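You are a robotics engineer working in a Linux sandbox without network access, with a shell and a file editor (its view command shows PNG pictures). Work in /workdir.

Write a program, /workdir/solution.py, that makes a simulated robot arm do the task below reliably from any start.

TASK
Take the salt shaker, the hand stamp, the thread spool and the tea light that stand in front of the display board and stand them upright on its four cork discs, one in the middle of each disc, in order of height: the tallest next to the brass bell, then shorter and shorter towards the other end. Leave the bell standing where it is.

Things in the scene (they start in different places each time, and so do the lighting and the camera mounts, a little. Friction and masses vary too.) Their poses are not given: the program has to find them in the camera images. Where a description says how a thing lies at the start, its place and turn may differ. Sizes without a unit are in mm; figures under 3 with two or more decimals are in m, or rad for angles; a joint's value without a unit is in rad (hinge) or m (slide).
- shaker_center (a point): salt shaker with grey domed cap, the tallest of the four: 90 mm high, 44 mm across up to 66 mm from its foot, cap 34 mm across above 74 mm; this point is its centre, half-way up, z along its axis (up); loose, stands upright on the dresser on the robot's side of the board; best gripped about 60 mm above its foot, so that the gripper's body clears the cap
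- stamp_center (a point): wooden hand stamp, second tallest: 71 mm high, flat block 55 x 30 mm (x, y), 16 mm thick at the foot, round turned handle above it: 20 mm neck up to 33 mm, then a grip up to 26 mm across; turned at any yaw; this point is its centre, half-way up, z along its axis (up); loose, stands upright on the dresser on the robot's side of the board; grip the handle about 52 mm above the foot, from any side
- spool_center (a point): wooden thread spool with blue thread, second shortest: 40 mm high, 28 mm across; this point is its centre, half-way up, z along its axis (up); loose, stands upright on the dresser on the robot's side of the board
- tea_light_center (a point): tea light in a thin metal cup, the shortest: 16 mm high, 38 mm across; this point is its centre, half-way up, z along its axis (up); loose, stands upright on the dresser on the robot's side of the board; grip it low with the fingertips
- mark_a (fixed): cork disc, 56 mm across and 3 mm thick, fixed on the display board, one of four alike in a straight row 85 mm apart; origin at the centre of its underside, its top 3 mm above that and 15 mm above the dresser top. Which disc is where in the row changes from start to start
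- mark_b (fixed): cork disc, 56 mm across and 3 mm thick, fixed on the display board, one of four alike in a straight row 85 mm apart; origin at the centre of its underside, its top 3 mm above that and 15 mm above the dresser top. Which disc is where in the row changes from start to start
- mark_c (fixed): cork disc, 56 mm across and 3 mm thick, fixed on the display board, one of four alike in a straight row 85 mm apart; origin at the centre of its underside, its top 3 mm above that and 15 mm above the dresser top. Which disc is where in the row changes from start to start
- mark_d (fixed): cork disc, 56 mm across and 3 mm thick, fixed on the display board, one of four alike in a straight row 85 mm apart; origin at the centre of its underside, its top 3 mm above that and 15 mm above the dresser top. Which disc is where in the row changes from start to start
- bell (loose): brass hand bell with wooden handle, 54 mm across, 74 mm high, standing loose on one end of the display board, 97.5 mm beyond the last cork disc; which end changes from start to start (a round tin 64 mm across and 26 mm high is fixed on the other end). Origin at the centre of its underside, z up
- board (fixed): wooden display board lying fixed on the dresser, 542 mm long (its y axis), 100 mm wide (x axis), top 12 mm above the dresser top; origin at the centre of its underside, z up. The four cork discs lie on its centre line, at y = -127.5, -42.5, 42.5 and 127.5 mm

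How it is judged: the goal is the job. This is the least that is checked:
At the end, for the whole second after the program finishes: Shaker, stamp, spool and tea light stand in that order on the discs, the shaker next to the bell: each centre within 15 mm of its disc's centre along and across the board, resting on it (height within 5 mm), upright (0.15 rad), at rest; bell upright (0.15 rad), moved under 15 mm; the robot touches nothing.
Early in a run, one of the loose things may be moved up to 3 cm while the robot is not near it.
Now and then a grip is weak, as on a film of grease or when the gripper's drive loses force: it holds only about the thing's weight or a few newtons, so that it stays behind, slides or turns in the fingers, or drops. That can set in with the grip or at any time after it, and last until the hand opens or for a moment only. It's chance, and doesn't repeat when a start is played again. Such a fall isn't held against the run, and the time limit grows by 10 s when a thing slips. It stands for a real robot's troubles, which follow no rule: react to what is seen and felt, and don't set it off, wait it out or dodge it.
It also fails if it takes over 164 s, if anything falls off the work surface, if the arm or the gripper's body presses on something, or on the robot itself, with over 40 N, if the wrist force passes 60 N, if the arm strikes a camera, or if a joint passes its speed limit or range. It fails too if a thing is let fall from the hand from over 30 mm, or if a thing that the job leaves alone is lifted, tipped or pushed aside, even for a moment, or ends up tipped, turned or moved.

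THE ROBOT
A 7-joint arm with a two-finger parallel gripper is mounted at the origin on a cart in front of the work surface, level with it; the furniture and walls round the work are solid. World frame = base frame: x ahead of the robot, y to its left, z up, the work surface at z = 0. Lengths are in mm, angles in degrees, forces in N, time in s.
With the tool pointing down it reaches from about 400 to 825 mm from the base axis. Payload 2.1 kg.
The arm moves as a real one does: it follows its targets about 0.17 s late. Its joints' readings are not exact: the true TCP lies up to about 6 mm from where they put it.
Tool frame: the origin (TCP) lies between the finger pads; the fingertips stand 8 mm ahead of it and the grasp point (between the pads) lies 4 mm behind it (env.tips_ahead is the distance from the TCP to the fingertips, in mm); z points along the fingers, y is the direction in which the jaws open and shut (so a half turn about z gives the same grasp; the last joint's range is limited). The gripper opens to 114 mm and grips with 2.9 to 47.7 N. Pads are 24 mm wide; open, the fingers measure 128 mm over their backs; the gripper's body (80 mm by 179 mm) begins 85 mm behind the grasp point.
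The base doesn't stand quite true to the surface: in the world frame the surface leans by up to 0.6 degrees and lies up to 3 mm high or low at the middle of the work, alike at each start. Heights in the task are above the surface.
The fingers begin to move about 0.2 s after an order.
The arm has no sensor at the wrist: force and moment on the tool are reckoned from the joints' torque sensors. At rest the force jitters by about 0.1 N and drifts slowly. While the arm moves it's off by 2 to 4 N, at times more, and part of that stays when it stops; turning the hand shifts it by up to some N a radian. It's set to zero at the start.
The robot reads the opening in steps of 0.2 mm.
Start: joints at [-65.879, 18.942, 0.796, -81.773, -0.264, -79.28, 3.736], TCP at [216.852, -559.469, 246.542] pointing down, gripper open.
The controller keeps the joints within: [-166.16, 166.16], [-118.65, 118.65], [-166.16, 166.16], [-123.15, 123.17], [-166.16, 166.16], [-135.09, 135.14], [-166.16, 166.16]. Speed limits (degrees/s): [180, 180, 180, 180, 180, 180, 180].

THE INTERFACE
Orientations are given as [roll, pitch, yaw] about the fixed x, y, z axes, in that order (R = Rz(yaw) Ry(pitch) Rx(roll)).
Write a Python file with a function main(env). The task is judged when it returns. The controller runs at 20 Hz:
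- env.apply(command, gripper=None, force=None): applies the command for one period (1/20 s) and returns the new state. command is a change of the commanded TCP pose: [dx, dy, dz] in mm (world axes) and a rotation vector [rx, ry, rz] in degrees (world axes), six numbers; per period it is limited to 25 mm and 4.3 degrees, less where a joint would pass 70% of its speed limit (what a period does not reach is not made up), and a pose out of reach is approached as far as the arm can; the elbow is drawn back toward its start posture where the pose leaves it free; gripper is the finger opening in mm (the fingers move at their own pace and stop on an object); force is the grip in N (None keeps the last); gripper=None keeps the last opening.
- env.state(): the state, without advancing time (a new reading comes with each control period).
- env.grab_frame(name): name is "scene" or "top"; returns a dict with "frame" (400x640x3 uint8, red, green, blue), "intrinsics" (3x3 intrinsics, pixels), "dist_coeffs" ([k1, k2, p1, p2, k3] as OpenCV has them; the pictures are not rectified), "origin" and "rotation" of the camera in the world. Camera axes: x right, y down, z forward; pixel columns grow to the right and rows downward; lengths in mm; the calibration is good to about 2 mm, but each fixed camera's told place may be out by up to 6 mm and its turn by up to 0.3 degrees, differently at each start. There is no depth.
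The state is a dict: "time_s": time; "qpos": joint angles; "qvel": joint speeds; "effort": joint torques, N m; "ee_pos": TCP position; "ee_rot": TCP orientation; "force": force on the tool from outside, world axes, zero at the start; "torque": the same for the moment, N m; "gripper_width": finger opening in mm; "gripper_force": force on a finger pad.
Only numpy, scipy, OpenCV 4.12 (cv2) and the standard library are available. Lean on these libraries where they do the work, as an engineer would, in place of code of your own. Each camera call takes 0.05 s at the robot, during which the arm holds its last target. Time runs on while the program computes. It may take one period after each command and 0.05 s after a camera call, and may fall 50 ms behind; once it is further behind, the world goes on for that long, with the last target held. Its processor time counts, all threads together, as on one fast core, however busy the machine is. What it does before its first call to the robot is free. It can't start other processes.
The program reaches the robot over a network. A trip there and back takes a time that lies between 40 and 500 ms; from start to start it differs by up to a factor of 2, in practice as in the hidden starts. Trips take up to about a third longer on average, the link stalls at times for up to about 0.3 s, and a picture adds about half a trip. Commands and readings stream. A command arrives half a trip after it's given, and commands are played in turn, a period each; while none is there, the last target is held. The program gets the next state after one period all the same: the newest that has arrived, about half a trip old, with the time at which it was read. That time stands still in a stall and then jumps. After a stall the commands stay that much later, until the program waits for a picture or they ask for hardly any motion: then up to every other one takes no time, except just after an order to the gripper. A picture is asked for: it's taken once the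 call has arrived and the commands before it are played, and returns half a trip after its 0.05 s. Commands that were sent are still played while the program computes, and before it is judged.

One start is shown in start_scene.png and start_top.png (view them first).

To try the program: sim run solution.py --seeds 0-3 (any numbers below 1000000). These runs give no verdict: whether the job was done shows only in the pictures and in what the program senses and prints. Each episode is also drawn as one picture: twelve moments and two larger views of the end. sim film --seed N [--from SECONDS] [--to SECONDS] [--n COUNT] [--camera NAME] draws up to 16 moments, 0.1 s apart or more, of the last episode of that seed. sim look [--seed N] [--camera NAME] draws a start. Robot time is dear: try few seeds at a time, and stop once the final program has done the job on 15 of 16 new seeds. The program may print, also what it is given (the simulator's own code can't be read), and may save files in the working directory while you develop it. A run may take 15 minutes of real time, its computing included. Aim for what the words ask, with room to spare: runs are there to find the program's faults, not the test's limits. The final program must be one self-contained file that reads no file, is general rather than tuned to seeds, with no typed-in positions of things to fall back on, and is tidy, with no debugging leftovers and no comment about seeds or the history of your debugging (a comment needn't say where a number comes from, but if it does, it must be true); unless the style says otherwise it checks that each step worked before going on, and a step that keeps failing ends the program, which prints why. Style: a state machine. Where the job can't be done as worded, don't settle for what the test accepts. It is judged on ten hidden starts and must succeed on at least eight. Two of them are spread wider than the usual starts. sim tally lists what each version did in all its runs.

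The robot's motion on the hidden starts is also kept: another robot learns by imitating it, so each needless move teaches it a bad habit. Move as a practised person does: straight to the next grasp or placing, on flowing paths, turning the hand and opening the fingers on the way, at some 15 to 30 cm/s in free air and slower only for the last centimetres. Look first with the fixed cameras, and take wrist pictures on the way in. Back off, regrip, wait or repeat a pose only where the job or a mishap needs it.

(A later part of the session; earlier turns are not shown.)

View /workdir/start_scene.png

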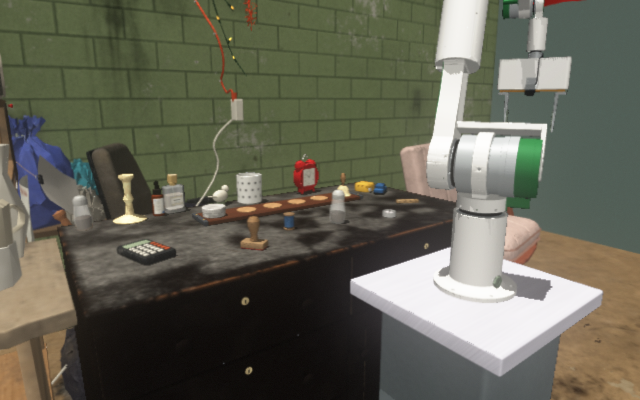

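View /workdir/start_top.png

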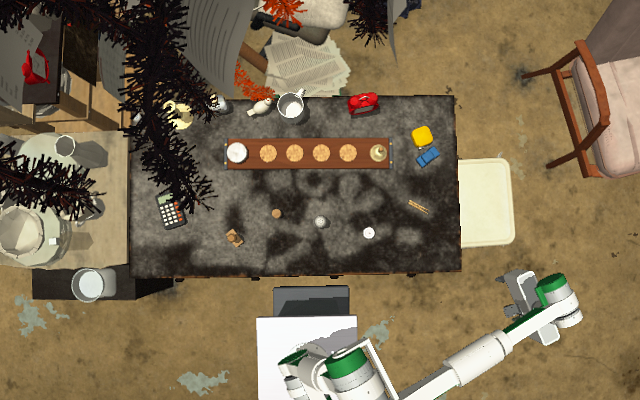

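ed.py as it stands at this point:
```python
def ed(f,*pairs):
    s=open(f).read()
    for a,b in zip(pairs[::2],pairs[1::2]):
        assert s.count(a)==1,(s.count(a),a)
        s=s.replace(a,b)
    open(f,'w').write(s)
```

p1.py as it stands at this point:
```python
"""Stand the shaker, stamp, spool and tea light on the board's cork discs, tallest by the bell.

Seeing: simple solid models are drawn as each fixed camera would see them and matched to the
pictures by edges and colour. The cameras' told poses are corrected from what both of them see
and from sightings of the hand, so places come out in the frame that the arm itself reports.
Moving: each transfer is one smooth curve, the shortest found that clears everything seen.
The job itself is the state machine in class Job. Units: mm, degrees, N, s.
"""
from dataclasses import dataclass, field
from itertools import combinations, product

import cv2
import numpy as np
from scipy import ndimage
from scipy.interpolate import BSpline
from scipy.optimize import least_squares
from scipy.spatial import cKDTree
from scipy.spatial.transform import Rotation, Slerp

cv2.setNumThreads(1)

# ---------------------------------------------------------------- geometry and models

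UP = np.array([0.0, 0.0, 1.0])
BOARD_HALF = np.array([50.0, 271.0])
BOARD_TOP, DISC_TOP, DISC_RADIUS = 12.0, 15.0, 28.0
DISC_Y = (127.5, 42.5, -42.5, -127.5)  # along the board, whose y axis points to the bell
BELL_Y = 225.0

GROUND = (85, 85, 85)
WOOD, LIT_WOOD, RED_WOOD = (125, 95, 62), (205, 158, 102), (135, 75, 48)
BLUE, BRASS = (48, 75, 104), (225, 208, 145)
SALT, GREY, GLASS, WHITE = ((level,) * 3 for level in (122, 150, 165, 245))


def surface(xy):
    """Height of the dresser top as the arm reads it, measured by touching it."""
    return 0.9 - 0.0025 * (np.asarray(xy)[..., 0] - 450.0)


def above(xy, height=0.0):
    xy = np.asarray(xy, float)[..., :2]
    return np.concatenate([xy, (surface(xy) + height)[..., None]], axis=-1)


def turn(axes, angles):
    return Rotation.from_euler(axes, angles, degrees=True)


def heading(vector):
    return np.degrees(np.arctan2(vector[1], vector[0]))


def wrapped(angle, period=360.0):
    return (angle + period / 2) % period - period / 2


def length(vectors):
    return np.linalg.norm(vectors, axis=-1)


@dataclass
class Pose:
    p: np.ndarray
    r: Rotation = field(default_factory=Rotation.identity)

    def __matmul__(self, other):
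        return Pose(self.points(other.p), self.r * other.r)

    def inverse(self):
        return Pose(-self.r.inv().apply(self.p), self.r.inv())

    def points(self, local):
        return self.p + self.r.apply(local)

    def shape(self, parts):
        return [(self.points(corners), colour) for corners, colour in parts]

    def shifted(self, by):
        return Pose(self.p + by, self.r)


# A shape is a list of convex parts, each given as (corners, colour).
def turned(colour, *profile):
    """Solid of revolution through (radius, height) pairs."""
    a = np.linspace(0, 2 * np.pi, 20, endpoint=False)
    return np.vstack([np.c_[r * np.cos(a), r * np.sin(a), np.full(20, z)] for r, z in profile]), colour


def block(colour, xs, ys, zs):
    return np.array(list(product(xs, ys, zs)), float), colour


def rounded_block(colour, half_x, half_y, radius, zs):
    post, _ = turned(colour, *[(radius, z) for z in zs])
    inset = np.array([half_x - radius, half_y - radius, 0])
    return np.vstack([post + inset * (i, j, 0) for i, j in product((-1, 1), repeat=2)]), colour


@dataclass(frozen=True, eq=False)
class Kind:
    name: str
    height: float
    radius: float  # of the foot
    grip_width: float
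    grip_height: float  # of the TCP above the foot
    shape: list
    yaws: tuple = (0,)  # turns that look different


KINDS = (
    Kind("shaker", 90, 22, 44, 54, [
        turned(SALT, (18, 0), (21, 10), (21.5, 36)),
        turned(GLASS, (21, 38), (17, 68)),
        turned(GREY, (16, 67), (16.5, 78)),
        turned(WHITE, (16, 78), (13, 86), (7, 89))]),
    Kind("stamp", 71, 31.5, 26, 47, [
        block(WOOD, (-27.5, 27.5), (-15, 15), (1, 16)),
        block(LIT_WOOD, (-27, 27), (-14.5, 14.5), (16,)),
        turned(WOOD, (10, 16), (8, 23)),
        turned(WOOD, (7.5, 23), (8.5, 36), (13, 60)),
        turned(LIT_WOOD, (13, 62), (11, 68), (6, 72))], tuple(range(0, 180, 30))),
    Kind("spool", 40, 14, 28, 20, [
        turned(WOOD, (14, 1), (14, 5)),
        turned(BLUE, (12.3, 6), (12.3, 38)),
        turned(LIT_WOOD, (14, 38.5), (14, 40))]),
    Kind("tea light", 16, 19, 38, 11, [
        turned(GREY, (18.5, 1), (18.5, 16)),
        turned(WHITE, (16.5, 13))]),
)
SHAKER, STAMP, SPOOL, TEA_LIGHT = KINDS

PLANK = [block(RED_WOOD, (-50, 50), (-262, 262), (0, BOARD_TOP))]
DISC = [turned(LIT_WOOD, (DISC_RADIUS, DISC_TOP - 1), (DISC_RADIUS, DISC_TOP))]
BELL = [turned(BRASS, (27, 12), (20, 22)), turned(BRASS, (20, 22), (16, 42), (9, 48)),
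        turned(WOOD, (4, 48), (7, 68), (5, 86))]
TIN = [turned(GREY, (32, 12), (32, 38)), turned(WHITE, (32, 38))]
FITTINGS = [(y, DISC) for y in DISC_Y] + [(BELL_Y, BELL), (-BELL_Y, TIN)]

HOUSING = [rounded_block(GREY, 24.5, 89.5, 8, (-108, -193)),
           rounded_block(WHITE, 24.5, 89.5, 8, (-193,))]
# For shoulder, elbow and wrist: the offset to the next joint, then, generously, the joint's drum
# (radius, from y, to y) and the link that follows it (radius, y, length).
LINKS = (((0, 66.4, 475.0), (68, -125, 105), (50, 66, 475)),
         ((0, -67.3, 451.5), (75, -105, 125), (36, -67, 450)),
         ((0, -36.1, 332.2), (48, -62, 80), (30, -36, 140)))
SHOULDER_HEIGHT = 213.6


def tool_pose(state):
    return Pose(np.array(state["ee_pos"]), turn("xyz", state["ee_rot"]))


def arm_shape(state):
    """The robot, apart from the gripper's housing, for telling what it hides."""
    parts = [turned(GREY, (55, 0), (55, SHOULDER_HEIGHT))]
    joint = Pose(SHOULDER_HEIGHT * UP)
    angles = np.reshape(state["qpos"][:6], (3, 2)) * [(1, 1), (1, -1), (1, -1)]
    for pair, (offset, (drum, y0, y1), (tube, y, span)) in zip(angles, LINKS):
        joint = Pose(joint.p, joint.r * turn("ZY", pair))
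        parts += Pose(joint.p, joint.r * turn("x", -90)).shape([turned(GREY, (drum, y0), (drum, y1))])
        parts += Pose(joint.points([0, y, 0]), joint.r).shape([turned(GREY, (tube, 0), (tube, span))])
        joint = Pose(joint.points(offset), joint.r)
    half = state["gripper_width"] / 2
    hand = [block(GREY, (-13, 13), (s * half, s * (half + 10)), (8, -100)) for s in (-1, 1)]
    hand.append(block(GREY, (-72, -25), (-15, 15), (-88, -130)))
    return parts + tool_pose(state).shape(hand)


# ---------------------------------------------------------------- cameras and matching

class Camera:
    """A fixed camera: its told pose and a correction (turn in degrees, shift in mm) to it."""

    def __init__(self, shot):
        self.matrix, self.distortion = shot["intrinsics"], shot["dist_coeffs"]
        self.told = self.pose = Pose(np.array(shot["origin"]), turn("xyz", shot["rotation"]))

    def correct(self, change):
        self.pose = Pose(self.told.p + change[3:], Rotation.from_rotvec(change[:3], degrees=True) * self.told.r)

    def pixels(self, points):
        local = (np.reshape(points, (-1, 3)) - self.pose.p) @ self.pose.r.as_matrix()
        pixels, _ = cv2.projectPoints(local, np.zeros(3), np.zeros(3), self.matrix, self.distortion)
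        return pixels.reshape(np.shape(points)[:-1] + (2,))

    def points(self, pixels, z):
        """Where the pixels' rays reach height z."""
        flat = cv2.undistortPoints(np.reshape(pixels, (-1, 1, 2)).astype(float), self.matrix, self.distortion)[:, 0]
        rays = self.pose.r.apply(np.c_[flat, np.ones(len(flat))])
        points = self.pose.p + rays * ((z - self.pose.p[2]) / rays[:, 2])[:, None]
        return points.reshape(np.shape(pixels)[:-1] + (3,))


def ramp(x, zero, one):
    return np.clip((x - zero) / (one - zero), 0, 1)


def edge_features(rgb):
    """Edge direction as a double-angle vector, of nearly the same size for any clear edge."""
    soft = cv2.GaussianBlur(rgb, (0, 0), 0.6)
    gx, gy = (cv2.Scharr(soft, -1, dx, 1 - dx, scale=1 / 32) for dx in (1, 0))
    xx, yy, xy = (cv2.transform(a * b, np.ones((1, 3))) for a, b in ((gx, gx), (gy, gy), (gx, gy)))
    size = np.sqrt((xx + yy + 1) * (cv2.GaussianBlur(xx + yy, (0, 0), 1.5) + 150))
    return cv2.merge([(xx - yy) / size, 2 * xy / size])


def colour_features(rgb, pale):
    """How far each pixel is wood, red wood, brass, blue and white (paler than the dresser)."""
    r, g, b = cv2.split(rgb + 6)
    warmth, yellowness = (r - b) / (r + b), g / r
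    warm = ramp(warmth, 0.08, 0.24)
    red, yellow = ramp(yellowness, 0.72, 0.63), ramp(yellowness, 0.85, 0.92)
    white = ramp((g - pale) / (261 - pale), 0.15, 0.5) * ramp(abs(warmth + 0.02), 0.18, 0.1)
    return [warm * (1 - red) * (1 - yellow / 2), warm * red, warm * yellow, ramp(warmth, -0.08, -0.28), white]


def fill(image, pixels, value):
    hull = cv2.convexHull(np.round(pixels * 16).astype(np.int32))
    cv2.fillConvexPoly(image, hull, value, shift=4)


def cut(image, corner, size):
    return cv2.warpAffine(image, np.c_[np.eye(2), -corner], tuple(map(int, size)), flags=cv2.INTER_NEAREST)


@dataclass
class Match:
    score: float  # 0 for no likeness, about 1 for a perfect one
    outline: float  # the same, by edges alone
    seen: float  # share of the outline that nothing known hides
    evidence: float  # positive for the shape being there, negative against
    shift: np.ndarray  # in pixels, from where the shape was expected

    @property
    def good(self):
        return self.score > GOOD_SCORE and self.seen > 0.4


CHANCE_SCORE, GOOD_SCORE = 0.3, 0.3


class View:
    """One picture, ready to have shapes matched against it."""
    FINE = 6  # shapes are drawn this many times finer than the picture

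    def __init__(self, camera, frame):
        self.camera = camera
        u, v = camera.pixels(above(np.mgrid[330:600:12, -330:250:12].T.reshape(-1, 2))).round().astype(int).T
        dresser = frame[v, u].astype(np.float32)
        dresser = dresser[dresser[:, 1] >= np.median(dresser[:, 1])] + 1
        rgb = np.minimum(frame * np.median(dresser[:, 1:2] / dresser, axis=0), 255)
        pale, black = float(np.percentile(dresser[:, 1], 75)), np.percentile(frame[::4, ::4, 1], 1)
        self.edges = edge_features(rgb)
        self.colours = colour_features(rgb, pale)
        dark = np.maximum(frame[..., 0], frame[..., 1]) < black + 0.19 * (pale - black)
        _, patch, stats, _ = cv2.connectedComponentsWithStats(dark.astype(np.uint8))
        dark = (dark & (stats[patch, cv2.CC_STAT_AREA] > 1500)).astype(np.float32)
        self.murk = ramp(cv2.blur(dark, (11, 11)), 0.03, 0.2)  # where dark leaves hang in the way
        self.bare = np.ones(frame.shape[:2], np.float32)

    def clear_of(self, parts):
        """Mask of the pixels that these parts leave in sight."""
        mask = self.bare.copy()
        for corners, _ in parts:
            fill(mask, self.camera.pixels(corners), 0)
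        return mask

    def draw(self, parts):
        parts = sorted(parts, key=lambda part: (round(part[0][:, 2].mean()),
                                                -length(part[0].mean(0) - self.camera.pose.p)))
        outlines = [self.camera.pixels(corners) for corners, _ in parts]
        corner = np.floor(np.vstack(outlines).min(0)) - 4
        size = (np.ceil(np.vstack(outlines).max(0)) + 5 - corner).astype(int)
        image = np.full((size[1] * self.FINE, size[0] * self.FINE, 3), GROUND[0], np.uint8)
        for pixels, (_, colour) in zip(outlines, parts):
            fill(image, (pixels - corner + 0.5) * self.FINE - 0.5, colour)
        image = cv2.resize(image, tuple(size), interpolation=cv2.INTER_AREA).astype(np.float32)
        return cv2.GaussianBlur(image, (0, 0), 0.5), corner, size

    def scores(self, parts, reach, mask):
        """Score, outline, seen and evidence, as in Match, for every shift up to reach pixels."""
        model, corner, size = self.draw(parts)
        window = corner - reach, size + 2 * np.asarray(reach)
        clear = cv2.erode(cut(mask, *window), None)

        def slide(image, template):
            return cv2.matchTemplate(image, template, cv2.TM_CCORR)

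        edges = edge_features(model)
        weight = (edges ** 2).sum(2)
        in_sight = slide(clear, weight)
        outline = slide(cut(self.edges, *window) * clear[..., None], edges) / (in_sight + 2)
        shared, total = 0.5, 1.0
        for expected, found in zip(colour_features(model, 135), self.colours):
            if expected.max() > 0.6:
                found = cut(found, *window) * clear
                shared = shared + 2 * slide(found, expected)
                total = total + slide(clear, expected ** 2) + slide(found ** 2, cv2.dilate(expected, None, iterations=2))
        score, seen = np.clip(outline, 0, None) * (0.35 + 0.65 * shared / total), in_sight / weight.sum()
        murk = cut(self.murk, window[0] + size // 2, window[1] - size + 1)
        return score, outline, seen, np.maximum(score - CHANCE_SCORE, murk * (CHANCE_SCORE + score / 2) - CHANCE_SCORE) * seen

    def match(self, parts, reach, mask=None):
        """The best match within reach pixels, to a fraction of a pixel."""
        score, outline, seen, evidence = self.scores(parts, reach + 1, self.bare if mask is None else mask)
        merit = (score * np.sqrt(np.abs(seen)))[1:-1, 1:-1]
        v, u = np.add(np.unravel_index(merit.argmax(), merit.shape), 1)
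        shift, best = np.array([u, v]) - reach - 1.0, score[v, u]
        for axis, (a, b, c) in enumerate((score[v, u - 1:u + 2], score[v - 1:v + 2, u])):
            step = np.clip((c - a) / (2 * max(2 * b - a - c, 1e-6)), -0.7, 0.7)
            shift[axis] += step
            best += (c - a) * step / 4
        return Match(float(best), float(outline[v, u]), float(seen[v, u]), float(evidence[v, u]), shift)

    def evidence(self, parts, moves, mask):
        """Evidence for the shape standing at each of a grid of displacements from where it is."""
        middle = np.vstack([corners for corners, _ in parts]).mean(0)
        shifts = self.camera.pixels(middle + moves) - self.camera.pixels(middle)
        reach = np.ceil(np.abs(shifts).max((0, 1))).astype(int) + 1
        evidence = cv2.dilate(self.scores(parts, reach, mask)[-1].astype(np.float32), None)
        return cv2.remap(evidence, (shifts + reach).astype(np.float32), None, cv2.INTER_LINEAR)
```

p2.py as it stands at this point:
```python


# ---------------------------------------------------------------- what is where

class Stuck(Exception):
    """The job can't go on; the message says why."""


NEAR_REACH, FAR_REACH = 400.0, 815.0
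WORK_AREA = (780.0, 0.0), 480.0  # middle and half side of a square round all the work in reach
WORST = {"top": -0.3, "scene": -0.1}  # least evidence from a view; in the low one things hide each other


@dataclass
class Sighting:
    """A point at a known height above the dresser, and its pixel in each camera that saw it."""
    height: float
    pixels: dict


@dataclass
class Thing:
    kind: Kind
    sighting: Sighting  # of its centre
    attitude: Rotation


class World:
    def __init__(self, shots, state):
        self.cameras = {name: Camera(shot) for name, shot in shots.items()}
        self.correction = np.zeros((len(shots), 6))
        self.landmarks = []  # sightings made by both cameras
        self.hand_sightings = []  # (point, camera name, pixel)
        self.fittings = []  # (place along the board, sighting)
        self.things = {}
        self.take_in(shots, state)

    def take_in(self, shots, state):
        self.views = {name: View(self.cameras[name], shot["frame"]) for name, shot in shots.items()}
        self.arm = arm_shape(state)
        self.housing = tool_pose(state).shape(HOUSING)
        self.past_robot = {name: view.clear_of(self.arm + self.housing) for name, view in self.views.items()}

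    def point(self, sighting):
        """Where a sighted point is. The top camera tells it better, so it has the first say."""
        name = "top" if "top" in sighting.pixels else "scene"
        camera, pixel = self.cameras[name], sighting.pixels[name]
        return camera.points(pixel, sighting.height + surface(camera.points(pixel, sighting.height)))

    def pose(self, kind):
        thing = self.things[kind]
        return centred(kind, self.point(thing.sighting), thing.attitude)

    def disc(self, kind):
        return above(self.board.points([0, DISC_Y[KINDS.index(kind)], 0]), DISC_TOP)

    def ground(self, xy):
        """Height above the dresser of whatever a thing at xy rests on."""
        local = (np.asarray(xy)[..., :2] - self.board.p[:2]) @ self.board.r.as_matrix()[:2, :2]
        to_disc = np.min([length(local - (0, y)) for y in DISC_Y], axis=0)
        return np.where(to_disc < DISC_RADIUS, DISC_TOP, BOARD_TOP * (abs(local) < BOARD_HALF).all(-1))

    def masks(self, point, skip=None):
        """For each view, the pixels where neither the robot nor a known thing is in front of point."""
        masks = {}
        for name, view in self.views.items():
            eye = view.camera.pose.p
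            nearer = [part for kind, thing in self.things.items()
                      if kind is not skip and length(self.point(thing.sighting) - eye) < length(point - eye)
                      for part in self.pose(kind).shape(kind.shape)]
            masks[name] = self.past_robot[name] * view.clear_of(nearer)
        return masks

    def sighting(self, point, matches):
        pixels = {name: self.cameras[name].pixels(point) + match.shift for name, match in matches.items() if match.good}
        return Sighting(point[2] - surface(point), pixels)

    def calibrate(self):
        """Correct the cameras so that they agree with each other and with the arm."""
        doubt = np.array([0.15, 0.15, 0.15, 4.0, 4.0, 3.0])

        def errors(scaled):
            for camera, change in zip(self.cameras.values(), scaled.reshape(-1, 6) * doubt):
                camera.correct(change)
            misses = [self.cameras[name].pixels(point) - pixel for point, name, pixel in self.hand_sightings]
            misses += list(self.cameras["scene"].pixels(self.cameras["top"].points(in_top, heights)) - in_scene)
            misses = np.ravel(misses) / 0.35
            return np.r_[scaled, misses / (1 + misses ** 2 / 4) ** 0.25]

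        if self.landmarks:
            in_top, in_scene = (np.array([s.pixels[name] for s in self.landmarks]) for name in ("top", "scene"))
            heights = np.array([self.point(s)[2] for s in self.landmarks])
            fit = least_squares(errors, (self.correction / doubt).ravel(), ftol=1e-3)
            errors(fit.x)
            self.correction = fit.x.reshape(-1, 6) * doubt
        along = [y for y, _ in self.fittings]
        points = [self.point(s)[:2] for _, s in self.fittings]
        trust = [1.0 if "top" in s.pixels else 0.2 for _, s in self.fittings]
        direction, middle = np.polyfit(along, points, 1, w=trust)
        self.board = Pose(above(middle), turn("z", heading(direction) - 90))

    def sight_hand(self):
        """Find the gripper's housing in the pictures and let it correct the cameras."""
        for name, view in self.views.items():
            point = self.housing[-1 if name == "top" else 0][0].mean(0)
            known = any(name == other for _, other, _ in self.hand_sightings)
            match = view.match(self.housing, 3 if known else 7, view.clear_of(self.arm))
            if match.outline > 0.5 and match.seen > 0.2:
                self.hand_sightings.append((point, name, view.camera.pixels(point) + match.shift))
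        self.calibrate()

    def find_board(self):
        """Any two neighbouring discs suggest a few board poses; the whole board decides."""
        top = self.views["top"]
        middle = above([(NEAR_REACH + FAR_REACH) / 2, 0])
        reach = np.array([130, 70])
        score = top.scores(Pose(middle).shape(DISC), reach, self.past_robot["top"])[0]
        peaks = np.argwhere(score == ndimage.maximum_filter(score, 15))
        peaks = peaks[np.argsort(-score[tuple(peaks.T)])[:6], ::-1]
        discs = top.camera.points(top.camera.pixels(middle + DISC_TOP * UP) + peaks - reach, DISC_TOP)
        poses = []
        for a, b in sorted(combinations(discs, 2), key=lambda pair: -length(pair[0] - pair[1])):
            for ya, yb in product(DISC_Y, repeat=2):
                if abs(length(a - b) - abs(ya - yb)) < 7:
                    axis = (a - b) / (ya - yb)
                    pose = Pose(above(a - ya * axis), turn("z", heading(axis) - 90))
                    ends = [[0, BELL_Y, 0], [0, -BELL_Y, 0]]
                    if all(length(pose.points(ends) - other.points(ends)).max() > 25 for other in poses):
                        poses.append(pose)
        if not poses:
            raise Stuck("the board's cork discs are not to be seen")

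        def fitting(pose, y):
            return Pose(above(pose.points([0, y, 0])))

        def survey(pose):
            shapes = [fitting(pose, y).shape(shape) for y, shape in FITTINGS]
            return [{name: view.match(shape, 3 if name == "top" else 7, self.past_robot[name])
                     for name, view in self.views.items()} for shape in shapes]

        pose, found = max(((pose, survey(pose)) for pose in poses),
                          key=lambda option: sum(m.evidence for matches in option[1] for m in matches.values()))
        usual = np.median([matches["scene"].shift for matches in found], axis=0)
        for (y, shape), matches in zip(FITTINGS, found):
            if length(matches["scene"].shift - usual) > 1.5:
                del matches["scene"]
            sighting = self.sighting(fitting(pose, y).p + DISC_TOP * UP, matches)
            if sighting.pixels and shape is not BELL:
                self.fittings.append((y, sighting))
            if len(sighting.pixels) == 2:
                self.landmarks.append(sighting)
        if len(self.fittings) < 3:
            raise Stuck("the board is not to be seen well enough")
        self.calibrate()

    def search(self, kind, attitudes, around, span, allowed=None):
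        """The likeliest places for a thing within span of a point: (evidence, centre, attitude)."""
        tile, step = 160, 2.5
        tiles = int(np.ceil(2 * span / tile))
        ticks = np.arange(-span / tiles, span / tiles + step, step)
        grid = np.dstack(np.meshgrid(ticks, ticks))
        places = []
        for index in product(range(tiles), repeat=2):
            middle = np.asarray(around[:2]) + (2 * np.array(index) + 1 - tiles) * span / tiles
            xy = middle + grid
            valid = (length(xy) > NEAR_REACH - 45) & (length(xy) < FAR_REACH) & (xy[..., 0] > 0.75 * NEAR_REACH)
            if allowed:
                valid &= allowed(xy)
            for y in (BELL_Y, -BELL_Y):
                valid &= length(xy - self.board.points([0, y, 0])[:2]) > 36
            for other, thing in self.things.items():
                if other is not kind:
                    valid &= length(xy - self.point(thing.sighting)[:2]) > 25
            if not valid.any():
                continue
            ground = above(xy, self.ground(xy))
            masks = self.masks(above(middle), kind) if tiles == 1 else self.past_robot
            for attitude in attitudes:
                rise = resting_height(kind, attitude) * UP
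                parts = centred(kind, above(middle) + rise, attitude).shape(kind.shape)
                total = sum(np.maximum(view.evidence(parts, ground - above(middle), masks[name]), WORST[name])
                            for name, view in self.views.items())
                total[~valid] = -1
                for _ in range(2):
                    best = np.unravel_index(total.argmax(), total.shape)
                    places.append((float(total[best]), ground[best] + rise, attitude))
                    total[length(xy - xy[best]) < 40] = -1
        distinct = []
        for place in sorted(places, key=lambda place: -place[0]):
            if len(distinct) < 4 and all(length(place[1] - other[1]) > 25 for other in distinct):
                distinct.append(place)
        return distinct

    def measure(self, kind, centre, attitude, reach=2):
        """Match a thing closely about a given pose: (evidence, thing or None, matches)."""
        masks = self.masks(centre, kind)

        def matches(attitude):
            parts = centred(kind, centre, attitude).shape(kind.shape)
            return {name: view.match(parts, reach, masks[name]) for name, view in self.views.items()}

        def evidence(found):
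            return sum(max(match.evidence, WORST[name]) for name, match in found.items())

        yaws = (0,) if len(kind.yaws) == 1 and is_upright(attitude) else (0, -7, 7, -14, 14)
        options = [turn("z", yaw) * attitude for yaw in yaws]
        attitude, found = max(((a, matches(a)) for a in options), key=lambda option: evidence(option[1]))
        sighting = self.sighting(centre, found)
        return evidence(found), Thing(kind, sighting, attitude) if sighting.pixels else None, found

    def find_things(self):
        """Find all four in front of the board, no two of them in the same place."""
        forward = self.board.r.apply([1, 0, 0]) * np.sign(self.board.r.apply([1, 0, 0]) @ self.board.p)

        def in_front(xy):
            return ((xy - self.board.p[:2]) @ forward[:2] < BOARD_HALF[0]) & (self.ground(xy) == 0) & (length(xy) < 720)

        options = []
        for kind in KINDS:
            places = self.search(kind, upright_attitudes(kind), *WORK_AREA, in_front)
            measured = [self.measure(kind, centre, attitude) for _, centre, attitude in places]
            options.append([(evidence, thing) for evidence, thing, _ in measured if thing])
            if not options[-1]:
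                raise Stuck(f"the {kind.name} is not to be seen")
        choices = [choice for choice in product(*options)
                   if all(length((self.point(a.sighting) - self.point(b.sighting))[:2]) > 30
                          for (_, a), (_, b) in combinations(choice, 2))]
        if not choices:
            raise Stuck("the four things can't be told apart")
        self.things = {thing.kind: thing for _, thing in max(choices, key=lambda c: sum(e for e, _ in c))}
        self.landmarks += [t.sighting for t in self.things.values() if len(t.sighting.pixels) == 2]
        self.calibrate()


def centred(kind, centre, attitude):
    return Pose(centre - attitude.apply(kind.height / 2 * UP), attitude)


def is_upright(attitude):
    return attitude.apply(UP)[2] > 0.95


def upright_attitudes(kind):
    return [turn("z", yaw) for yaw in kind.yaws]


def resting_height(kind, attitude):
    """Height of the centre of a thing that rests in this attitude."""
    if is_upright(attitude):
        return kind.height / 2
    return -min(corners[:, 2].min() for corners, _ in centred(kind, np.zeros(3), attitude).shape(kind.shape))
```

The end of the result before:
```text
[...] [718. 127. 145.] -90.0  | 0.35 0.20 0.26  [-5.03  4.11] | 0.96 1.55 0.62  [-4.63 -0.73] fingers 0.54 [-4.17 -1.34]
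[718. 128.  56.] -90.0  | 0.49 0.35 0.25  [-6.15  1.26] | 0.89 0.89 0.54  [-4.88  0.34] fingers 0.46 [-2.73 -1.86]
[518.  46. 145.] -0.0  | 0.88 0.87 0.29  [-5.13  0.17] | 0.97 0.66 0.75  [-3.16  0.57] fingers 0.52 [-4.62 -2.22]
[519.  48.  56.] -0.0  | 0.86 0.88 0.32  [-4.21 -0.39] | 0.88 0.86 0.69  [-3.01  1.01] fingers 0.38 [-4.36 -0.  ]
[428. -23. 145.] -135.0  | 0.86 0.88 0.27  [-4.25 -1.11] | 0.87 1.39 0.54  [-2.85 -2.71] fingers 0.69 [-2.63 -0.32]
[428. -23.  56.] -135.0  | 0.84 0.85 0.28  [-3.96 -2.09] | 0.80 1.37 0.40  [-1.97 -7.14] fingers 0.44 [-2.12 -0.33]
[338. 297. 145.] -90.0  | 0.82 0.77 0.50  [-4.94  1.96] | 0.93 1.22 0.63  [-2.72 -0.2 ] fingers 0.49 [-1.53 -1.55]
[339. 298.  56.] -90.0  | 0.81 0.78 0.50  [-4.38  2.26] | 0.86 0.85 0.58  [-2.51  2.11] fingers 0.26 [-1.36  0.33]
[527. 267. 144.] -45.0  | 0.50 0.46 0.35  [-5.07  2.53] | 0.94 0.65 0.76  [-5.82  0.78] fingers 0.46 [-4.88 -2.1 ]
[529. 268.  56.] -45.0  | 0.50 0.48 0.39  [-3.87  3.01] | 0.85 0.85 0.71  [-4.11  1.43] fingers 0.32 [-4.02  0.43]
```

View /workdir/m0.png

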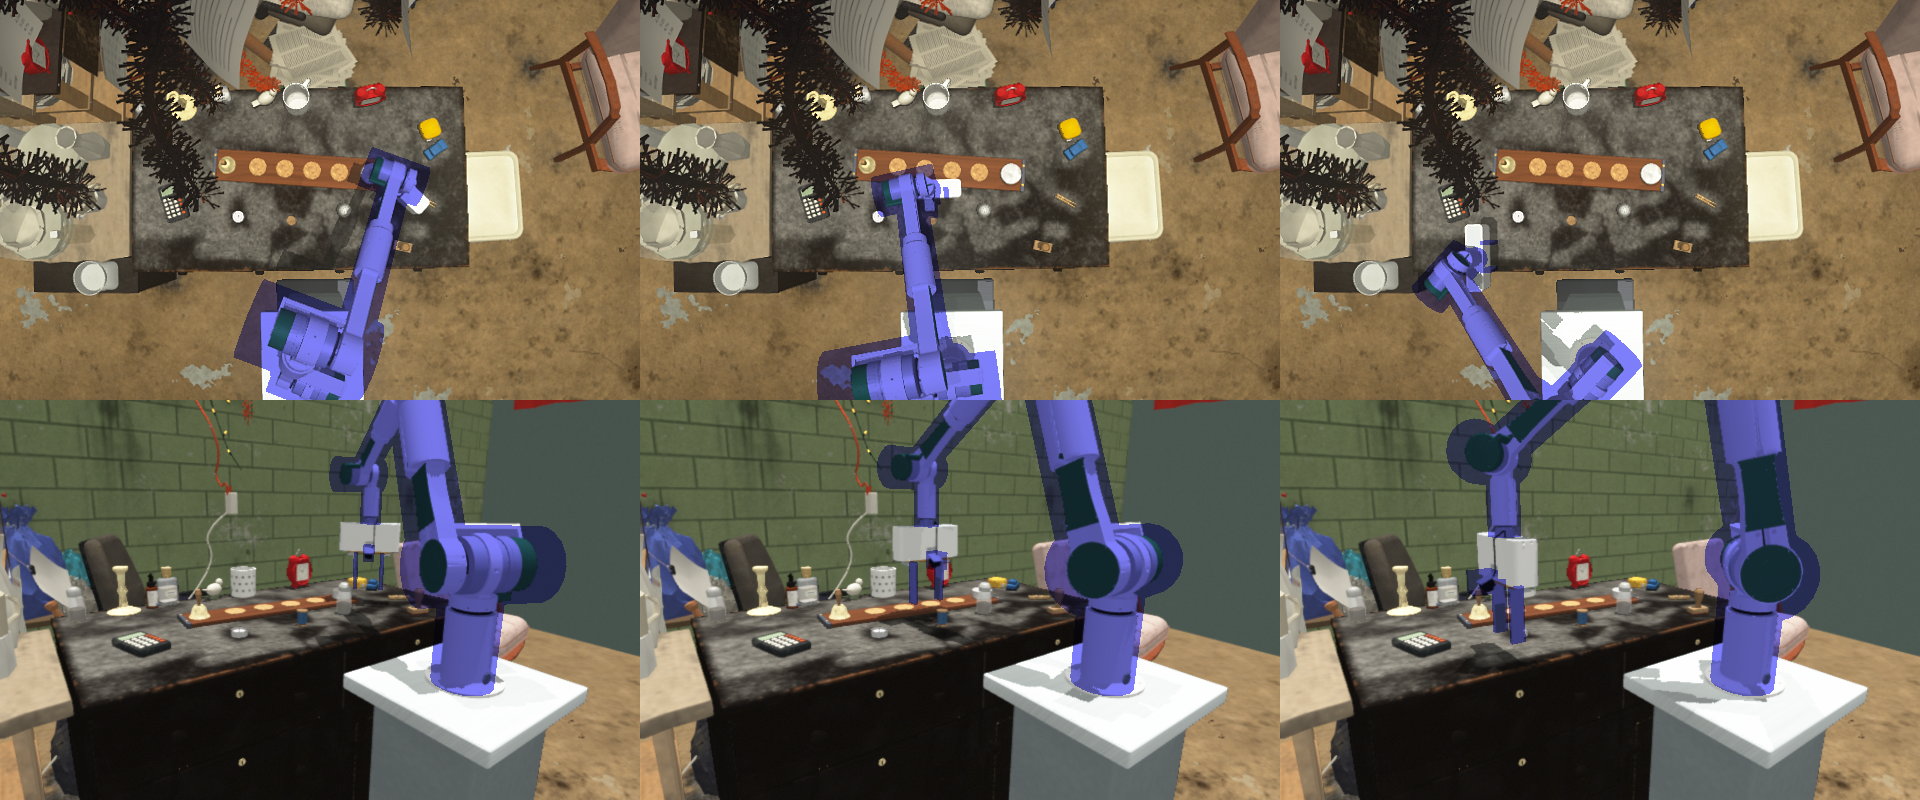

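```bash
cd /workdir; python3 - <<'E'
from ed import ed
ed('p1.py',"24.5, 89.5, 8, (-108, -193)","23.3, 89.2, 9, (-109, -192)","24.5, 89.5, 8, (-193,)","23.3, 89.2, 9, (-192,)",
"(68, -125, 105), (50, 66, 475)","(57, -105, 98), (43, 66, 475)","(75, -105, 125), (36, -67, 450)","(64, -92, 88), (31, -67, 450)","(48, -62, 80), (30, -36, 140)","(42, -58, 74), (26, -36, 140)",
"(55, 0), (55, SHOULDER","(46, 0), (46, SHOULDER","then, generously, the","then, roughly, the",
"0.65 * shared / total)","0.65 * np.minimum(shared / total, 1))",
"        score, seen = np.clip(outline, 0, None) *","        seen = in_sight / weight.sum()\n        score = np.clip(outline, 0, None) *",", in_sight / weight.sum()\n","\n",
"def match(self, parts, reach, mask=None):","def match(self, parts, reach, mask, by_colour=True):",
"self.scores(parts, reach + 1, self.bare if mask is None else mask)\n","self.scores(parts, reach + 1, mask)\n        score = score if by_colour else outline\n",
"    outline: float  # the same, by edges alone\n","","float(outline[v, u]), ","",
'"""Score, outline, seen and evidence, as in Match, for','"""Score, score by edges alone, seen and evidence (see Match) for',
"PLANK = [block(RED_WOOD, (-50, 50), (-262, 262), (0, BOARD_TOP))]","PLANK = [block(RED_WOOD, *np.outer(BOARD_HALF, (-1, 1)), (0, BOARD_TOP))]")
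ed('p2.py',"view.clear_of(self.arm))","view.clear_of(self.arm), by_colour=False)","match.outline > 0.5 and match.seen > 0.2","match.score > 0.6 and match.seen > 0.15",
"""        self.calibrate()


def centred""",'''        self.calibrate()

    def board_shape(self):
        fittings = [part for y, shape in FITTINGS for part in Pose(np.array([0, y, 0])).shape(shape)]
        return self.board.shape(PLANK + fittings)

    def find_clutter(self):
        """Whatever else stands out from the grey dresser top is to be kept clear of."""
        top = self.views["top"]
        known = self.board_shape() + [part for kind in KINDS for part in self.pose(kind).shape(kind.shape)]
        unexplained = cv2.erode(top.clear_of(known) * self.past_robot["top"], None, iterations=3)
        pixels = np.argwhere(cv2.blur(sum(top.colours) * unexplained, (3, 3)) > 0.5)[:, ::-1]
        xy = top.camera.points(pixels, 5.0)[:, :2]
        self.clutter = np.c_[xy, np.where(self.behind_board(xy), TALL_CLUTTER, FLAT_CLUTTER)]

    def behind_board(self, xy):
        across = self.board.r.apply([1, 0, 0])[:2]
        return (xy - self.board.p[:2]) @ across * np.sign(across @ self.board.p[:2]) > BOARD_HALF[0]

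    def expect(self, kind, pose):
        """Note where a thing ought to be now, until it is seen again."""
        centre = pose.points(kind.height / 2 * UP)
        pixels = {name: camera.pixels(centre) for name, camera in self.cameras.items()}
        self.things[kind] = Thing(kind, Sighting(centre[2] - surface(centre), pixels), pose.r)

    def follow(self, kind):
        """Look for a thing at and round its known place: 'seen', 'hidden' or 'missing'."""
        old = self.things[kind]
        centre = self.point(old.sighting)
        evidence, new, _ = self.measure(kind, centre, old.attitude)
        both = [name for name in old.sighting.pixels if new and name in new.sighting.pixels]
        if both and all(length(new.sighting.pixels[name] - old.sighting.pixels[name]) < 0.6 for name in both):
            old.sighting = Sighting(old.sighting.height, old.sighting.pixels | new.sighting.pixels)
            return "seen"
        attitudes = upright_attitudes(kind) if is_upright(old.attitude) else [old.attitude]
        nearby = [self.measure(kind, c, a)[:2] for _, c, a in self.search(kind, attitudes, centre, 45)[:2]]
        evidence, new = max([(evidence + 0.03, new)] + nearby, key=lambda option: option[0])
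        if new and evidence > 0.04:
            self.things[kind] = new
            return "seen"
        return "missing" if evidence < -0.06 else "hidden"


def centred''',
"""        forward = self.board.r.apply([1, 0, 0]) * np.sign(self.board.r.apply([1, 0, 0]) @ self.board.p)

""","",
"((xy - self.board.p[:2]) @ forward[:2] < BOARD_HALF[0])","~self.behind_board(xy)",
"WORST = {","FLAT_CLUTTER, TALL_CLUTTER = 25.0, 115.0  # heights assumed in front of and behind the board\nWORST = {")
E
cat > p3.py <<'E'


# ---------------------------------------------------------------- planning

FINGER_ROOM = 15.0  # between each open finger and the thing
TIPS_AHEAD = 8.0


def opening_for(width):
    return width + 2 * FINGER_ROOM


def hand_points(opening):
    """Points on the underside of the fingers, the gripper's body and its bracket, in the tool frame."""
    half = opening / 2
    fingers = product((-12, 0, 12), (-half - 8, -half, half, half + 8), (TIPS_AHEAD, -40))
    body = product((-40, -14, 14, 40), np.linspace(-90, 90, 8), (-89,))
    bracket = product((-72,), (-15, 15), (-88, -130))
    return np.array([*fingers, *body, *bracket], float)


def held_points(kind, in_hand):
    lowest = kind.shape[0][0]
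    return in_hand.points(lowest[::max(1, len(lowest) // 20)])


def wrist_stretch(points, rotations):
    """Distance from shoulder to wrist for these tool poses."""
    return length(points - rotations.apply(LINKS[2][0][2] * UP) - SHOULDER_HEIGHT * UP)


STRETCH_RANGE = 450.0, 905.0


class Terrain:
    """Height map of all that stands on the dresser, except the thing in hand."""
    CORNER, CELL, SIZE = np.array([100.0, -700.0]), 2.0, (450, 700)

    def __init__(self, world, without=None):
        self.heights = np.zeros(self.SIZE, np.uint8)
        self.heights[self.cells(world.clutter)] = world.clutter[:, 2]
        parts = world.board_shape() + [part for kind in world.things if kind is not without
                                       for part in world.pose(kind).shape(kind.shape)]
        for corners, _ in sorted(parts, key=lambda part: part[0][:, 2].max()):
            fill(self.heights, ((corners[:, :2] - self.CORNER) / self.CELL)[:, ::-1], corners[:, 2].max())
        self.widened = {}

    def cells(self, points):
        index = np.clip(np.round((points[..., :2] - self.CORNER) / self.CELL).astype(int), 0, np.subtract(self.SIZE, 1))
        return index[..., 0], index[..., 1]

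    def headroom(self, points, berth):
        """Least height of a set of points over anything that is within berth of them sideways."""
        if berth not in self.widened:
            size = 2 * round(berth / self.CELL) + 1
            self.widened[berth] = cv2.dilate(self.heights, cv2.getStructuringElement(cv2.MORPH_ELLIPSE, (size, size)))
        below = self.widened[berth][self.cells(points)]
        return np.where(below > 0, points[..., 2] - below, np.inf).min(-1)

    def crowding(self, points):
        """A cost for points that come close to something."""
        return sum(cost * (self.headroom(points, berth) < gap)
                   for berth, gap, cost in ((2, 2, 1000), (6, 4, 250), (12, 6, 80), (18, 8, 25)))


def sweep(points, rotations, local):
    return points[:, None] + local @ rotations.as_matrix().transpose(0, 2, 1)


def degrees_between(a, b):
    return np.degrees((a * b.inv()).magnitude())


def awkwardness(points, rotations):
    """A cost for tool poses near the end of the arm's reach or of its last joint's range."""
    stretch = wrist_stretch(points, rotations)
    twist = abs(wrapped(heading(points.T) - heading(rotations.apply([0, -1, 0]).T) + 90))
    return 30 * abs(stretch - np.clip(stretch, *STRETCH_RANGE)) + 10 * np.maximum(twist - 135, 0) + 0.1 * twist


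def plan_grasp(world, kind, hand):
    """The tool pose for taking an upright thing that is clear, within reach and needs least turning."""
    yaws, leans = np.array(list(product(range(0, 360, 6), (0, -4, 4, -8, 8, -14, 14)))).T
    rotations = turn("ZXY", np.c_[yaws, np.full(len(yaws), 180), leans])
    foot = world.pose(kind).p
    points = foot + np.outer(kind.grip_height + 12 * np.sin(np.radians(abs(leans))), UP)
    cost = degrees_between(rotations, hand.r) + 6 * abs(leans) + awkwardness(points, rotations)
    fingers = hand_points(opening_for(kind.grip_width))
    terrain = Terrain(world, without=kind)
    cost += terrain.crowding(sweep(points, rotations, fingers))
    if "top" not in world.things[kind].sighting.pixels:
        # The low camera judges distance poorly, so let the jaws close along its line of sight.
        sight = heading(foot - world.cameras["scene"].pose.p)
        cost += 3 * np.maximum(abs(wrapped(yaws + 90 - sight, 180)) - 15, 0)
    best = int(cost.argmin())
    return Pose(points[best], rotations[best])


def plan_placing(world, kind, hand, in_hand):
    """The tool pose that stands the held thing on its disc, clear of its neighbours."""
    attitude = (hand @ in_hand).r
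    upright = Rotation.align_vectors([UP], [attitude.apply(UP)])[0] * attitude
    attitudes = turn("z", np.arange(0, 360, 6)[:, None]) * upright
    grip = in_hand.inverse()
    points, rotations = world.disc(kind) + attitudes.apply(grip.p), attitudes * grip.r
    cost = degrees_between(rotations, hand.r) + awkwardness(points, rotations)
    cost += Terrain(world, without=kind).crowding(sweep(points, rotations, hand_points(opening_for(kind.grip_width))))
    best = int(cost.argmin())
    return Pose(points[best], rotations[best])


def smoothstep(x):
    return x * x * (3 - 2 * x)


def plan_path(terrain, start, goal, bodies, rises, drops, berth=8, gap=15):
    """The shortest smooth arch from start to goal that clears the terrain: (points, rotations).

    bodies are the tool-frame points to keep clear in the first and in the second half; rises and
    drops are the heights to try for leaving the start and for coming down on the goal.
    """
    knots = np.r_[np.zeros(3), np.linspace(0, 1, 5), np.ones(3)]
    coarse, fine = (BSpline.design_matrix(np.linspace(0, 1, n), knots, 3).toarray() for n in (60, 400))
    across = np.cross(goal.p - start.p, UP)
    slerp = Slerp([0, 1], Rotation.concatenate([start.r, goal.r]))

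    def controls(rise, drop, bend):
        a, b = start.p + rise * UP, goal.p + drop * UP
        return np.array([start.p, start.p + 0.6 * rise * UP, a, (a + b) / 2 + bend * across,
                         b, goal.p + 0.6 * drop * UP, goal.p])

    def attitudes(points):
        travel = np.r_[0, np.cumsum(length(np.diff(points, axis=0)))]
        return slerp(smoothstep(ramp(travel / max(travel[-1], 1e-6), 0.1, 0.88)))

    options = [controls(*option) for option in product(rises, drops, (0, 0.12, -0.12, 0.25, -0.25, 0.4, -0.4))]
    lengths = length(np.diff(coarse @ np.array(options), axis=1)).sum(1)
    least_stretch = min(STRETCH_RANGE[0], wrist_stretch(start.p, start.r), wrist_stretch(goal.p, goal.r)) - 1
    best, best_cost = None, np.inf
    for index in np.argsort(lengths):
        if lengths[index] >= best_cost:
            break
        points = coarse @ options[index]
        rotations = attitudes(points)
        cost = lengths[index] + 100 * max(0, least_stretch - wrist_stretch(points, rotations).min())
        if cost >= best_cost:
            continue
        room = np.concatenate([terrain.headroom(sweep(points[half], rotations[half], body), berth)
                               for half, body in zip((slice(30), slice(30, None)), bodies)])
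        aside = np.minimum(length((points - start.p)[:, :2]), length((points - goal.p)[:, :2]))
        cost += 20 * np.max((np.minimum(gap, aside) - room)[aside > 3], initial=0)
        if cost < best_cost:
            best, best_cost = options[index], cost
    return fine @ best, attitudes(fine @ best)


def straight(start, goal):
    share = np.linspace(0, 1, 100)
    return start.p + np.outer(share, goal.p - start.p), Slerp([0, 1], Rotation.concatenate([start.r, goal.r]))(share)


# ---------------------------------------------------------------- moving

PERIOD = 0.05
SPEED, ACCELERATION, TURN_SPEED = 280.0, 700.0, 70.0
GRIP_FORCE = 12.0
START_TARGET = Pose(np.array([216.852, -559.469, 246.542]), turn("xyz", [180, 0, -68.8]))


def timed(points, rotations, top_speed, landing):
    """Poses along a path, one per period: brisk in the open, slower in bends and for landing."""
    steps = np.maximum(length(np.diff(points, axis=0)), 1e-6)
    travel = np.r_[0, np.cumsum(steps)]
    bending = length(np.gradient(np.gradient(points, travel, axis=0), travel, axis=0))
    turning = np.gradient(degrees_between(rotations, rotations[0]), travel)
    speed = np.minimum(np.sqrt(ACCELERATION / (bending + 1e-9)), TURN_SPEED / (abs(turning) + 1e-9))
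    speed = np.minimum(speed, np.minimum(top_speed, landing + 5 * (travel[-1] - travel)))
    speed[[0, -1]] = 0
    speed = np.sqrt((speed ** 2 + 2 * ACCELERATION * abs(travel[:, None] - travel)).min(1))
    times = np.r_[0, np.cumsum(2 * steps / (speed[1:] + speed[:-1]))]
    ticks = np.linspace(0, times[-1], int(np.ceil(times[-1] / PERIOD)) + 1)[1:]
    places = np.transpose([np.interp(ticks, times, axis) for axis in points.T])
    return [Pose(p, r) for p, r in zip(places, Slerp(times, rotations)(ticks))]


class Robot:
    """Keeps track of the commanded pose, which the interface only lets change by steps."""

    def __init__(self, env):
        self.env, self.state, self.target = env, env.state(), START_TARGET
        self.opening = self.width
        self.pushes = [0.0]

    @property
    def width(self):
        return self.state["gripper_width"]

    @property
    def pose(self):
        return tool_pose(self.state)

    @property
    def push(self):
        """Upward force on the tool beyond what was usual during the current move."""
        return self.state["force"][2] - np.median(self.pushes)

    def step(self, pose=None, opening=None):
        pose = pose or self.target
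        change = np.r_[pose.p - self.target.p, (pose.r * self.target.r.inv()).as_rotvec(degrees=True)]
        self.state = self.env.apply(change, gripper=opening, force=None if opening is None else GRIP_FORCE)
        self.target = pose
        self.opening = self.opening if opening is None else opening

    def wait(self, until, seconds):
        for _ in range(round(seconds / PERIOD)):
            if until():
                return True
            self.step()
        return until()

    def arrived(self, within=1.5):
        return length(self.pose.p - self.target.p) < within

    def move(self, path, alarm=lambda: False, opening=None, speed=SPEED, landing=20.0):
        """Run along a path, setting the fingers half-way. On alarm, brake and return False."""
        poses = timed(*path, speed, landing)
        for count, pose in enumerate(poses):
            self.step(pose, opening if count == len(poses) * 2 // 5 else None)
            if speed == SPEED:
                self.pushes = self.pushes[-24:] + [self.state["force"][2]]
            if alarm():
                self.brake(poses[min(count + 1, len(poses) - 1)].p - pose.p)
                return False
        return True

    def brake(self, stride):
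        """Let any level or rising motion die away; motion downwards ends at once."""
        stride[2] = max(stride[2], 0)
        while length(stride) > 2:
            stride = stride * (1 - 2 / length(stride))
            self.step(self.target.shifted(stride))

    def pictures(self):
        shots = {name: self.env.grab_frame(name) for name in ("top", "scene")}
        self.state = self.env.state()
        return shots, self.state


# ---------------------------------------------------------------- the job

TRIES = 5  # at each thing
TOUCH, KNOCK = 3.5, 8.0  # upward forces that mean a gentle touch and an unforeseen one
ARCHES = (30, 45, 60, 80, 100, 125, 155)


class Job:
    """State machine: each state is a method that acts, checks the outcome and returns the next."""

    def __init__(self, env):
        self.robot = Robot(env)
        self.world = None
        self.status = {}  # what the latest look made of each thing
        self.tries = dict.fromkeys(KINDS, 0)
        self.kind = self.in_hand = self.held_width = self.placing = None

    def run(self):
        state = self.survey
        while state:
            state = state()

    def look(self):
        self.world.take_in(*self.robot.pictures())
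        self.world.sight_hand()
        self.status = {kind: self.world.follow(kind) for kind in KINDS}

    def is_placed(self, kind):
        pose = self.world.pose(kind)
        miss = (pose.p - self.world.disc(kind))[:2]
        if "top" not in self.world.things[kind].sighting.pixels:
            sight = (pose.p - self.world.cameras["scene"].pose.p)[:2]
            miss -= 0.5 * sight * (miss @ sight) / (sight @ sight)  # distance is the less certain
        return is_upright(pose.r) and length(miss) < 9

    def free_path(self, goal, opening, rises=ARCHES, drops=ARCHES):
        bodies = hand_points(self.robot.opening), hand_points(opening)
        return plan_path(Terrain(self.world), self.robot.target, goal, bodies, rises, drops)

    def survey(self):
        self.world = World(*self.robot.pictures())
        self.world.find_board()
        self.world.find_things()
        self.world.find_clutter()
        self.kind = max(KINDS, key=lambda kind: "scene" in self.world.things[kind].sighting.pixels)
        return self.come_in

    def come_in(self):
        """Bring the hand over the first thing, where the cameras can see the two together."""
        grasp = plan_grasp(self.world, self.kind, self.robot.target)
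        over = Pose(above(grasp.p, SHAKER.height + TIPS_AHEAD + 15), grasp.r)
        opening = opening_for(self.kind.grip_width)
        self.robot.move(self.free_path(over, opening, (0,), (0,)), opening=opening, landing=SPEED)
        self.robot.wait(lambda: self.robot.arrived(4), 1.0)
        self.look()
        return self.choose

    def choose(self):
        waiting = [kind for kind in KINDS if not self.is_placed(kind)]
        if not waiting:
            return self.withdraw
        self.kind = max(waiting, key=lambda kind: (self.status[kind] == "seen", kind is self.kind))
        self.tries[self.kind] += 1
        if self.tries[self.kind] > TRIES:
            raise Stuck(f"the {self.kind.name} is not on its disc after {TRIES} tries")
        return self.reach

    def reach(self):
        robot = self.robot
        grasp = plan_grasp(self.world, self.kind, robot.target)
        opening = opening_for(self.kind.grip_width)
        fall = robot.target.p[2] - grasp.p[2]
        overhead = length((robot.target.p - grasp.p)[:2]) < 50 and fall > 40
        path = self.free_path(grasp, opening, *(((0,), (0.8 * fall,)) if overhead else ()))
        if not robot.move(path, lambda: robot.push > 2 * KNOCK and length(robot.pose.p - path[0][0]) > 8, opening):
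            raise Stuck("knock")
        return self.grip

    def grip(self):
        robot, kind = self.robot, self.kind
        robot.step(opening=0)
        robot.wait(lambda: robot.width < kind.grip_width + 4 and robot.state["gripper_force"] > GRIP_FORCE / 2, 1.5)
        if abs(robot.width - kind.grip_width) > 4:
            raise Stuck("grip")
        self.held_width = robot.width
        self.in_hand = robot.target.inverse() @ self.world.pose(kind)
        return self.carry

    def carry(self):
        robot, kind = self.robot, self.kind
        self.placing = plan_placing(self.world, kind, robot.target, self.in_hand)
        body = np.vstack([hand_points(robot.width), held_points(kind, self.in_hand)])
        path = plan_path(Terrain(self.world, without=kind), robot.target, self.placing.shifted(-UP),
                         (body, body), ARCHES, ARCHES, berth=14, gap=20)
        robot.move(path, lambda: robot.push > KNOCK or robot.width < self.held_width - 12)
        if robot.width < self.held_width - 12:
            raise Stuck("dropped")
        return self.set_down

    def set_down(self):
        robot = self.robot
        robot.wait(lambda: robot.push > TOUCH or robot.arrived(0.8), 0.6)
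        if robot.push < TOUCH:
            robot.move(straight(robot.target, self.placing.shifted(-5 * UP)), lambda: robot.push > TOUCH, speed=6)
        return self.release

    def release(self):
        robot, kind = self.robot, self.kind
        robot.step(opening=opening_for(kind.grip_width))
        self.world.expect(kind, self.placing @ self.in_hand)
        robot.wait(lambda: False, 0.15)
        self.look()
        robot.wait(lambda: robot.width > robot.opening - 10, 1.0)
        return self.choose

    def withdraw(self):
        robot = self.robot
        robot.move(straight(robot.target, Pose(above(robot.target.p, 130), robot.target.r)), landing=SPEED)
        robot.wait(lambda: robot.arrived(4), 1.0)
        self.look()
        return None


def main(env):
    try:
        Job(env).run()
    except Stuck as why:
        print(f"Stopped: {why}.")
E
cat > dbg.py <<'E'

import pickle as _pk, time as _tm
np.set_printoptions(suppress=True,precision=1,linewidth=200)
def main(env):
    rec={'log':[],'pics':[],'ev':[]}
    st,pc,lk=Robot.step,Robot.pictures,Job.look
    def step(self,pose=None,opening=None):
        st(self,pose,opening); rec['log'].append((self.target.p.copy(),opening,self.state,cur[0]))
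    def pictures(self):
        r=pc(self); rec['pics'].append(r); return r
    def look(self):
        w=self.world; old={k:t.sighting for k,t in w.things.items()}; n=len(w.hand_sightings); b=w.board.p.copy()
        lk(self)
        o=' '.join('%s:%s/%s%s%s'%(k.name[:3],self.status[k][:4],''.join(x[0] for x in w.things[k].sighting.pixels),(w.point(w.things[k].sighting)-w.point(old[k]))[:2],'' if is_upright(w.things[k].attitude) else 'LYING') for k in KINDS if k in w.things and k in old)
        print('  look t=%.1f hand=%s cal%s'%(self.robot.state['time_s'],''.join(h[1][0] for h in w.hand_sightings[n:]),(w.board.p-b)[:2]),o)
    Robot.step,Robot.pictures,Job.look=step,pictures,look
    job=Job(env); state=job.survey; cur=['']
    if 'hook' in globals(): hook(job,cur)
    try:
        while state:
            cur[0]=state.__name__; r=job.robot
            rec['ev'].append((cur[0],r.state['time_s'],len(rec['log']),job.kind.name if job.kind else ''))
            if cur[0]=='release': print('%.1f'%r.state['time_s'],job.kind.name,'w %.1f/%.1f'%(job.held_width,r.width),'dz %.1f tgt %.1f push %.1f'%(r.pose.p[2]-job.placing.p[2],r.target.p[2]-job.placing.p[2],r.push),end='')
            elif cur[0] not in('survey','come_in','choose','reach','grip','carry','set_down','withdraw'): print('%.1f'%r.state['time_s'],'>>',cur[0],job.kind.name,'w %.1f'%r.width,r.pose.p)
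            state=state()
    except Stuck as e:
        print('STUCK',e,job.kind and job.kind.name,job.robot.width,job.robot.state['time_s'])
    finally:
        w=job.world
        if w and len(w.things)==4: print('final',*[(w.pose(k).p-w.disc(k))[:2] for k in KINDS]); rec['hand']=[(n,p,w.cameras[n].pixels(p)-px) for p,n,px in w.hand_sightings]
        fn='data/run_%d.pkl'%rec['pics'][0][0]['top']['frame'].astype(np.int64).sum(); _pk.dump(rec,open(fn,'wb')); print('FILE',fn)
E
cat > go.sh <<'E'
cd /workdir; cat p1.py p2.py p3.py > solution.py; cat solution.py dbg.py $2 > dev.py
sim run dev.py --seeds $1 > log.txt
python3 - <<'P'
import re,os
t=open('log.txt').read()
for s,f in re.findall(r'seed (\d+): .*?FILE (\S+)',t,re.S): os.rename(f,f'data/r{s}.pkl')
print('\n'.join(l.replace('(forces smoothed over 0.04 s; joint_speed as a share of its limit)','') for l in t.splitlines() if 'FILE' not in l and 'printed:' not in l))
P
E
bash go.sh 0-2
```

```text
seed 0: ran (7.92 s, 1.76 s of it while the program computed)
  peaks : {'wrist_N': 1.7, 'joint_speed': 0.18}
      look t=4.8 hand=ts cal[-1.6  0.8] sha:seen/ts[0. 0.] sta:seen/ts[0.1 0.1] spo:seen/ts[-0.2  0.2] tea:seen/ts[-0.1  0. ]
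    STUCK grip shaker 36.720000000000006 6.4583
    final [-254.2 -134.3] [-95.7  65.7] [-191.  -243.1] [-279.2   80.6]
seed 1: ran (7.86 s, 1.66 s of it while the program computed)
  peaks : {'wrist_N': 0.95, 'joint_speed': 0.17}
      look t=4.9 hand=ts cal[ 0.2 -6.6] sha:seen/ts[0. 0.] sta:seen/ts[-0.2 -0.1] spo:seen/ts[ 0.5 -0.2] tea:seen/ts[ 0.  -0.2]
    STUCK grip shaker 36.108000000000004 6.45
    final [-164.2 -125.9] [-312.3  224. ] [-153.8 -140.7] [-245. -106.]
seed 2: ran (9.62 s, 1.93 s of it while the program computed)
  peaks : {'wrist_N': 1.02, 'joint_speed': 0.21}
      look t=6.6 hand=s cal[-1.7 -4.4] sha:seen/ts[0. 0.] sta:seen/ts[-0.1 -0.5] spo:seen/ts[10.4 26.1] tea:seen/ts[0.  0.1]
    STUCK grip shaker 36.516 8.1833
    final [-141.2  131.1] [-150.9  -73.4] [-160.8  179.3] [-262.7 -170.5]
seed 0 drawn, picture: /workdir/pics/film_32_0.png
seed 1 drawn, picture: /workdir/pics/film_32_1.png
seed 2 drawn, picture: /workdir/pics/film_32_2.png
3 run
```

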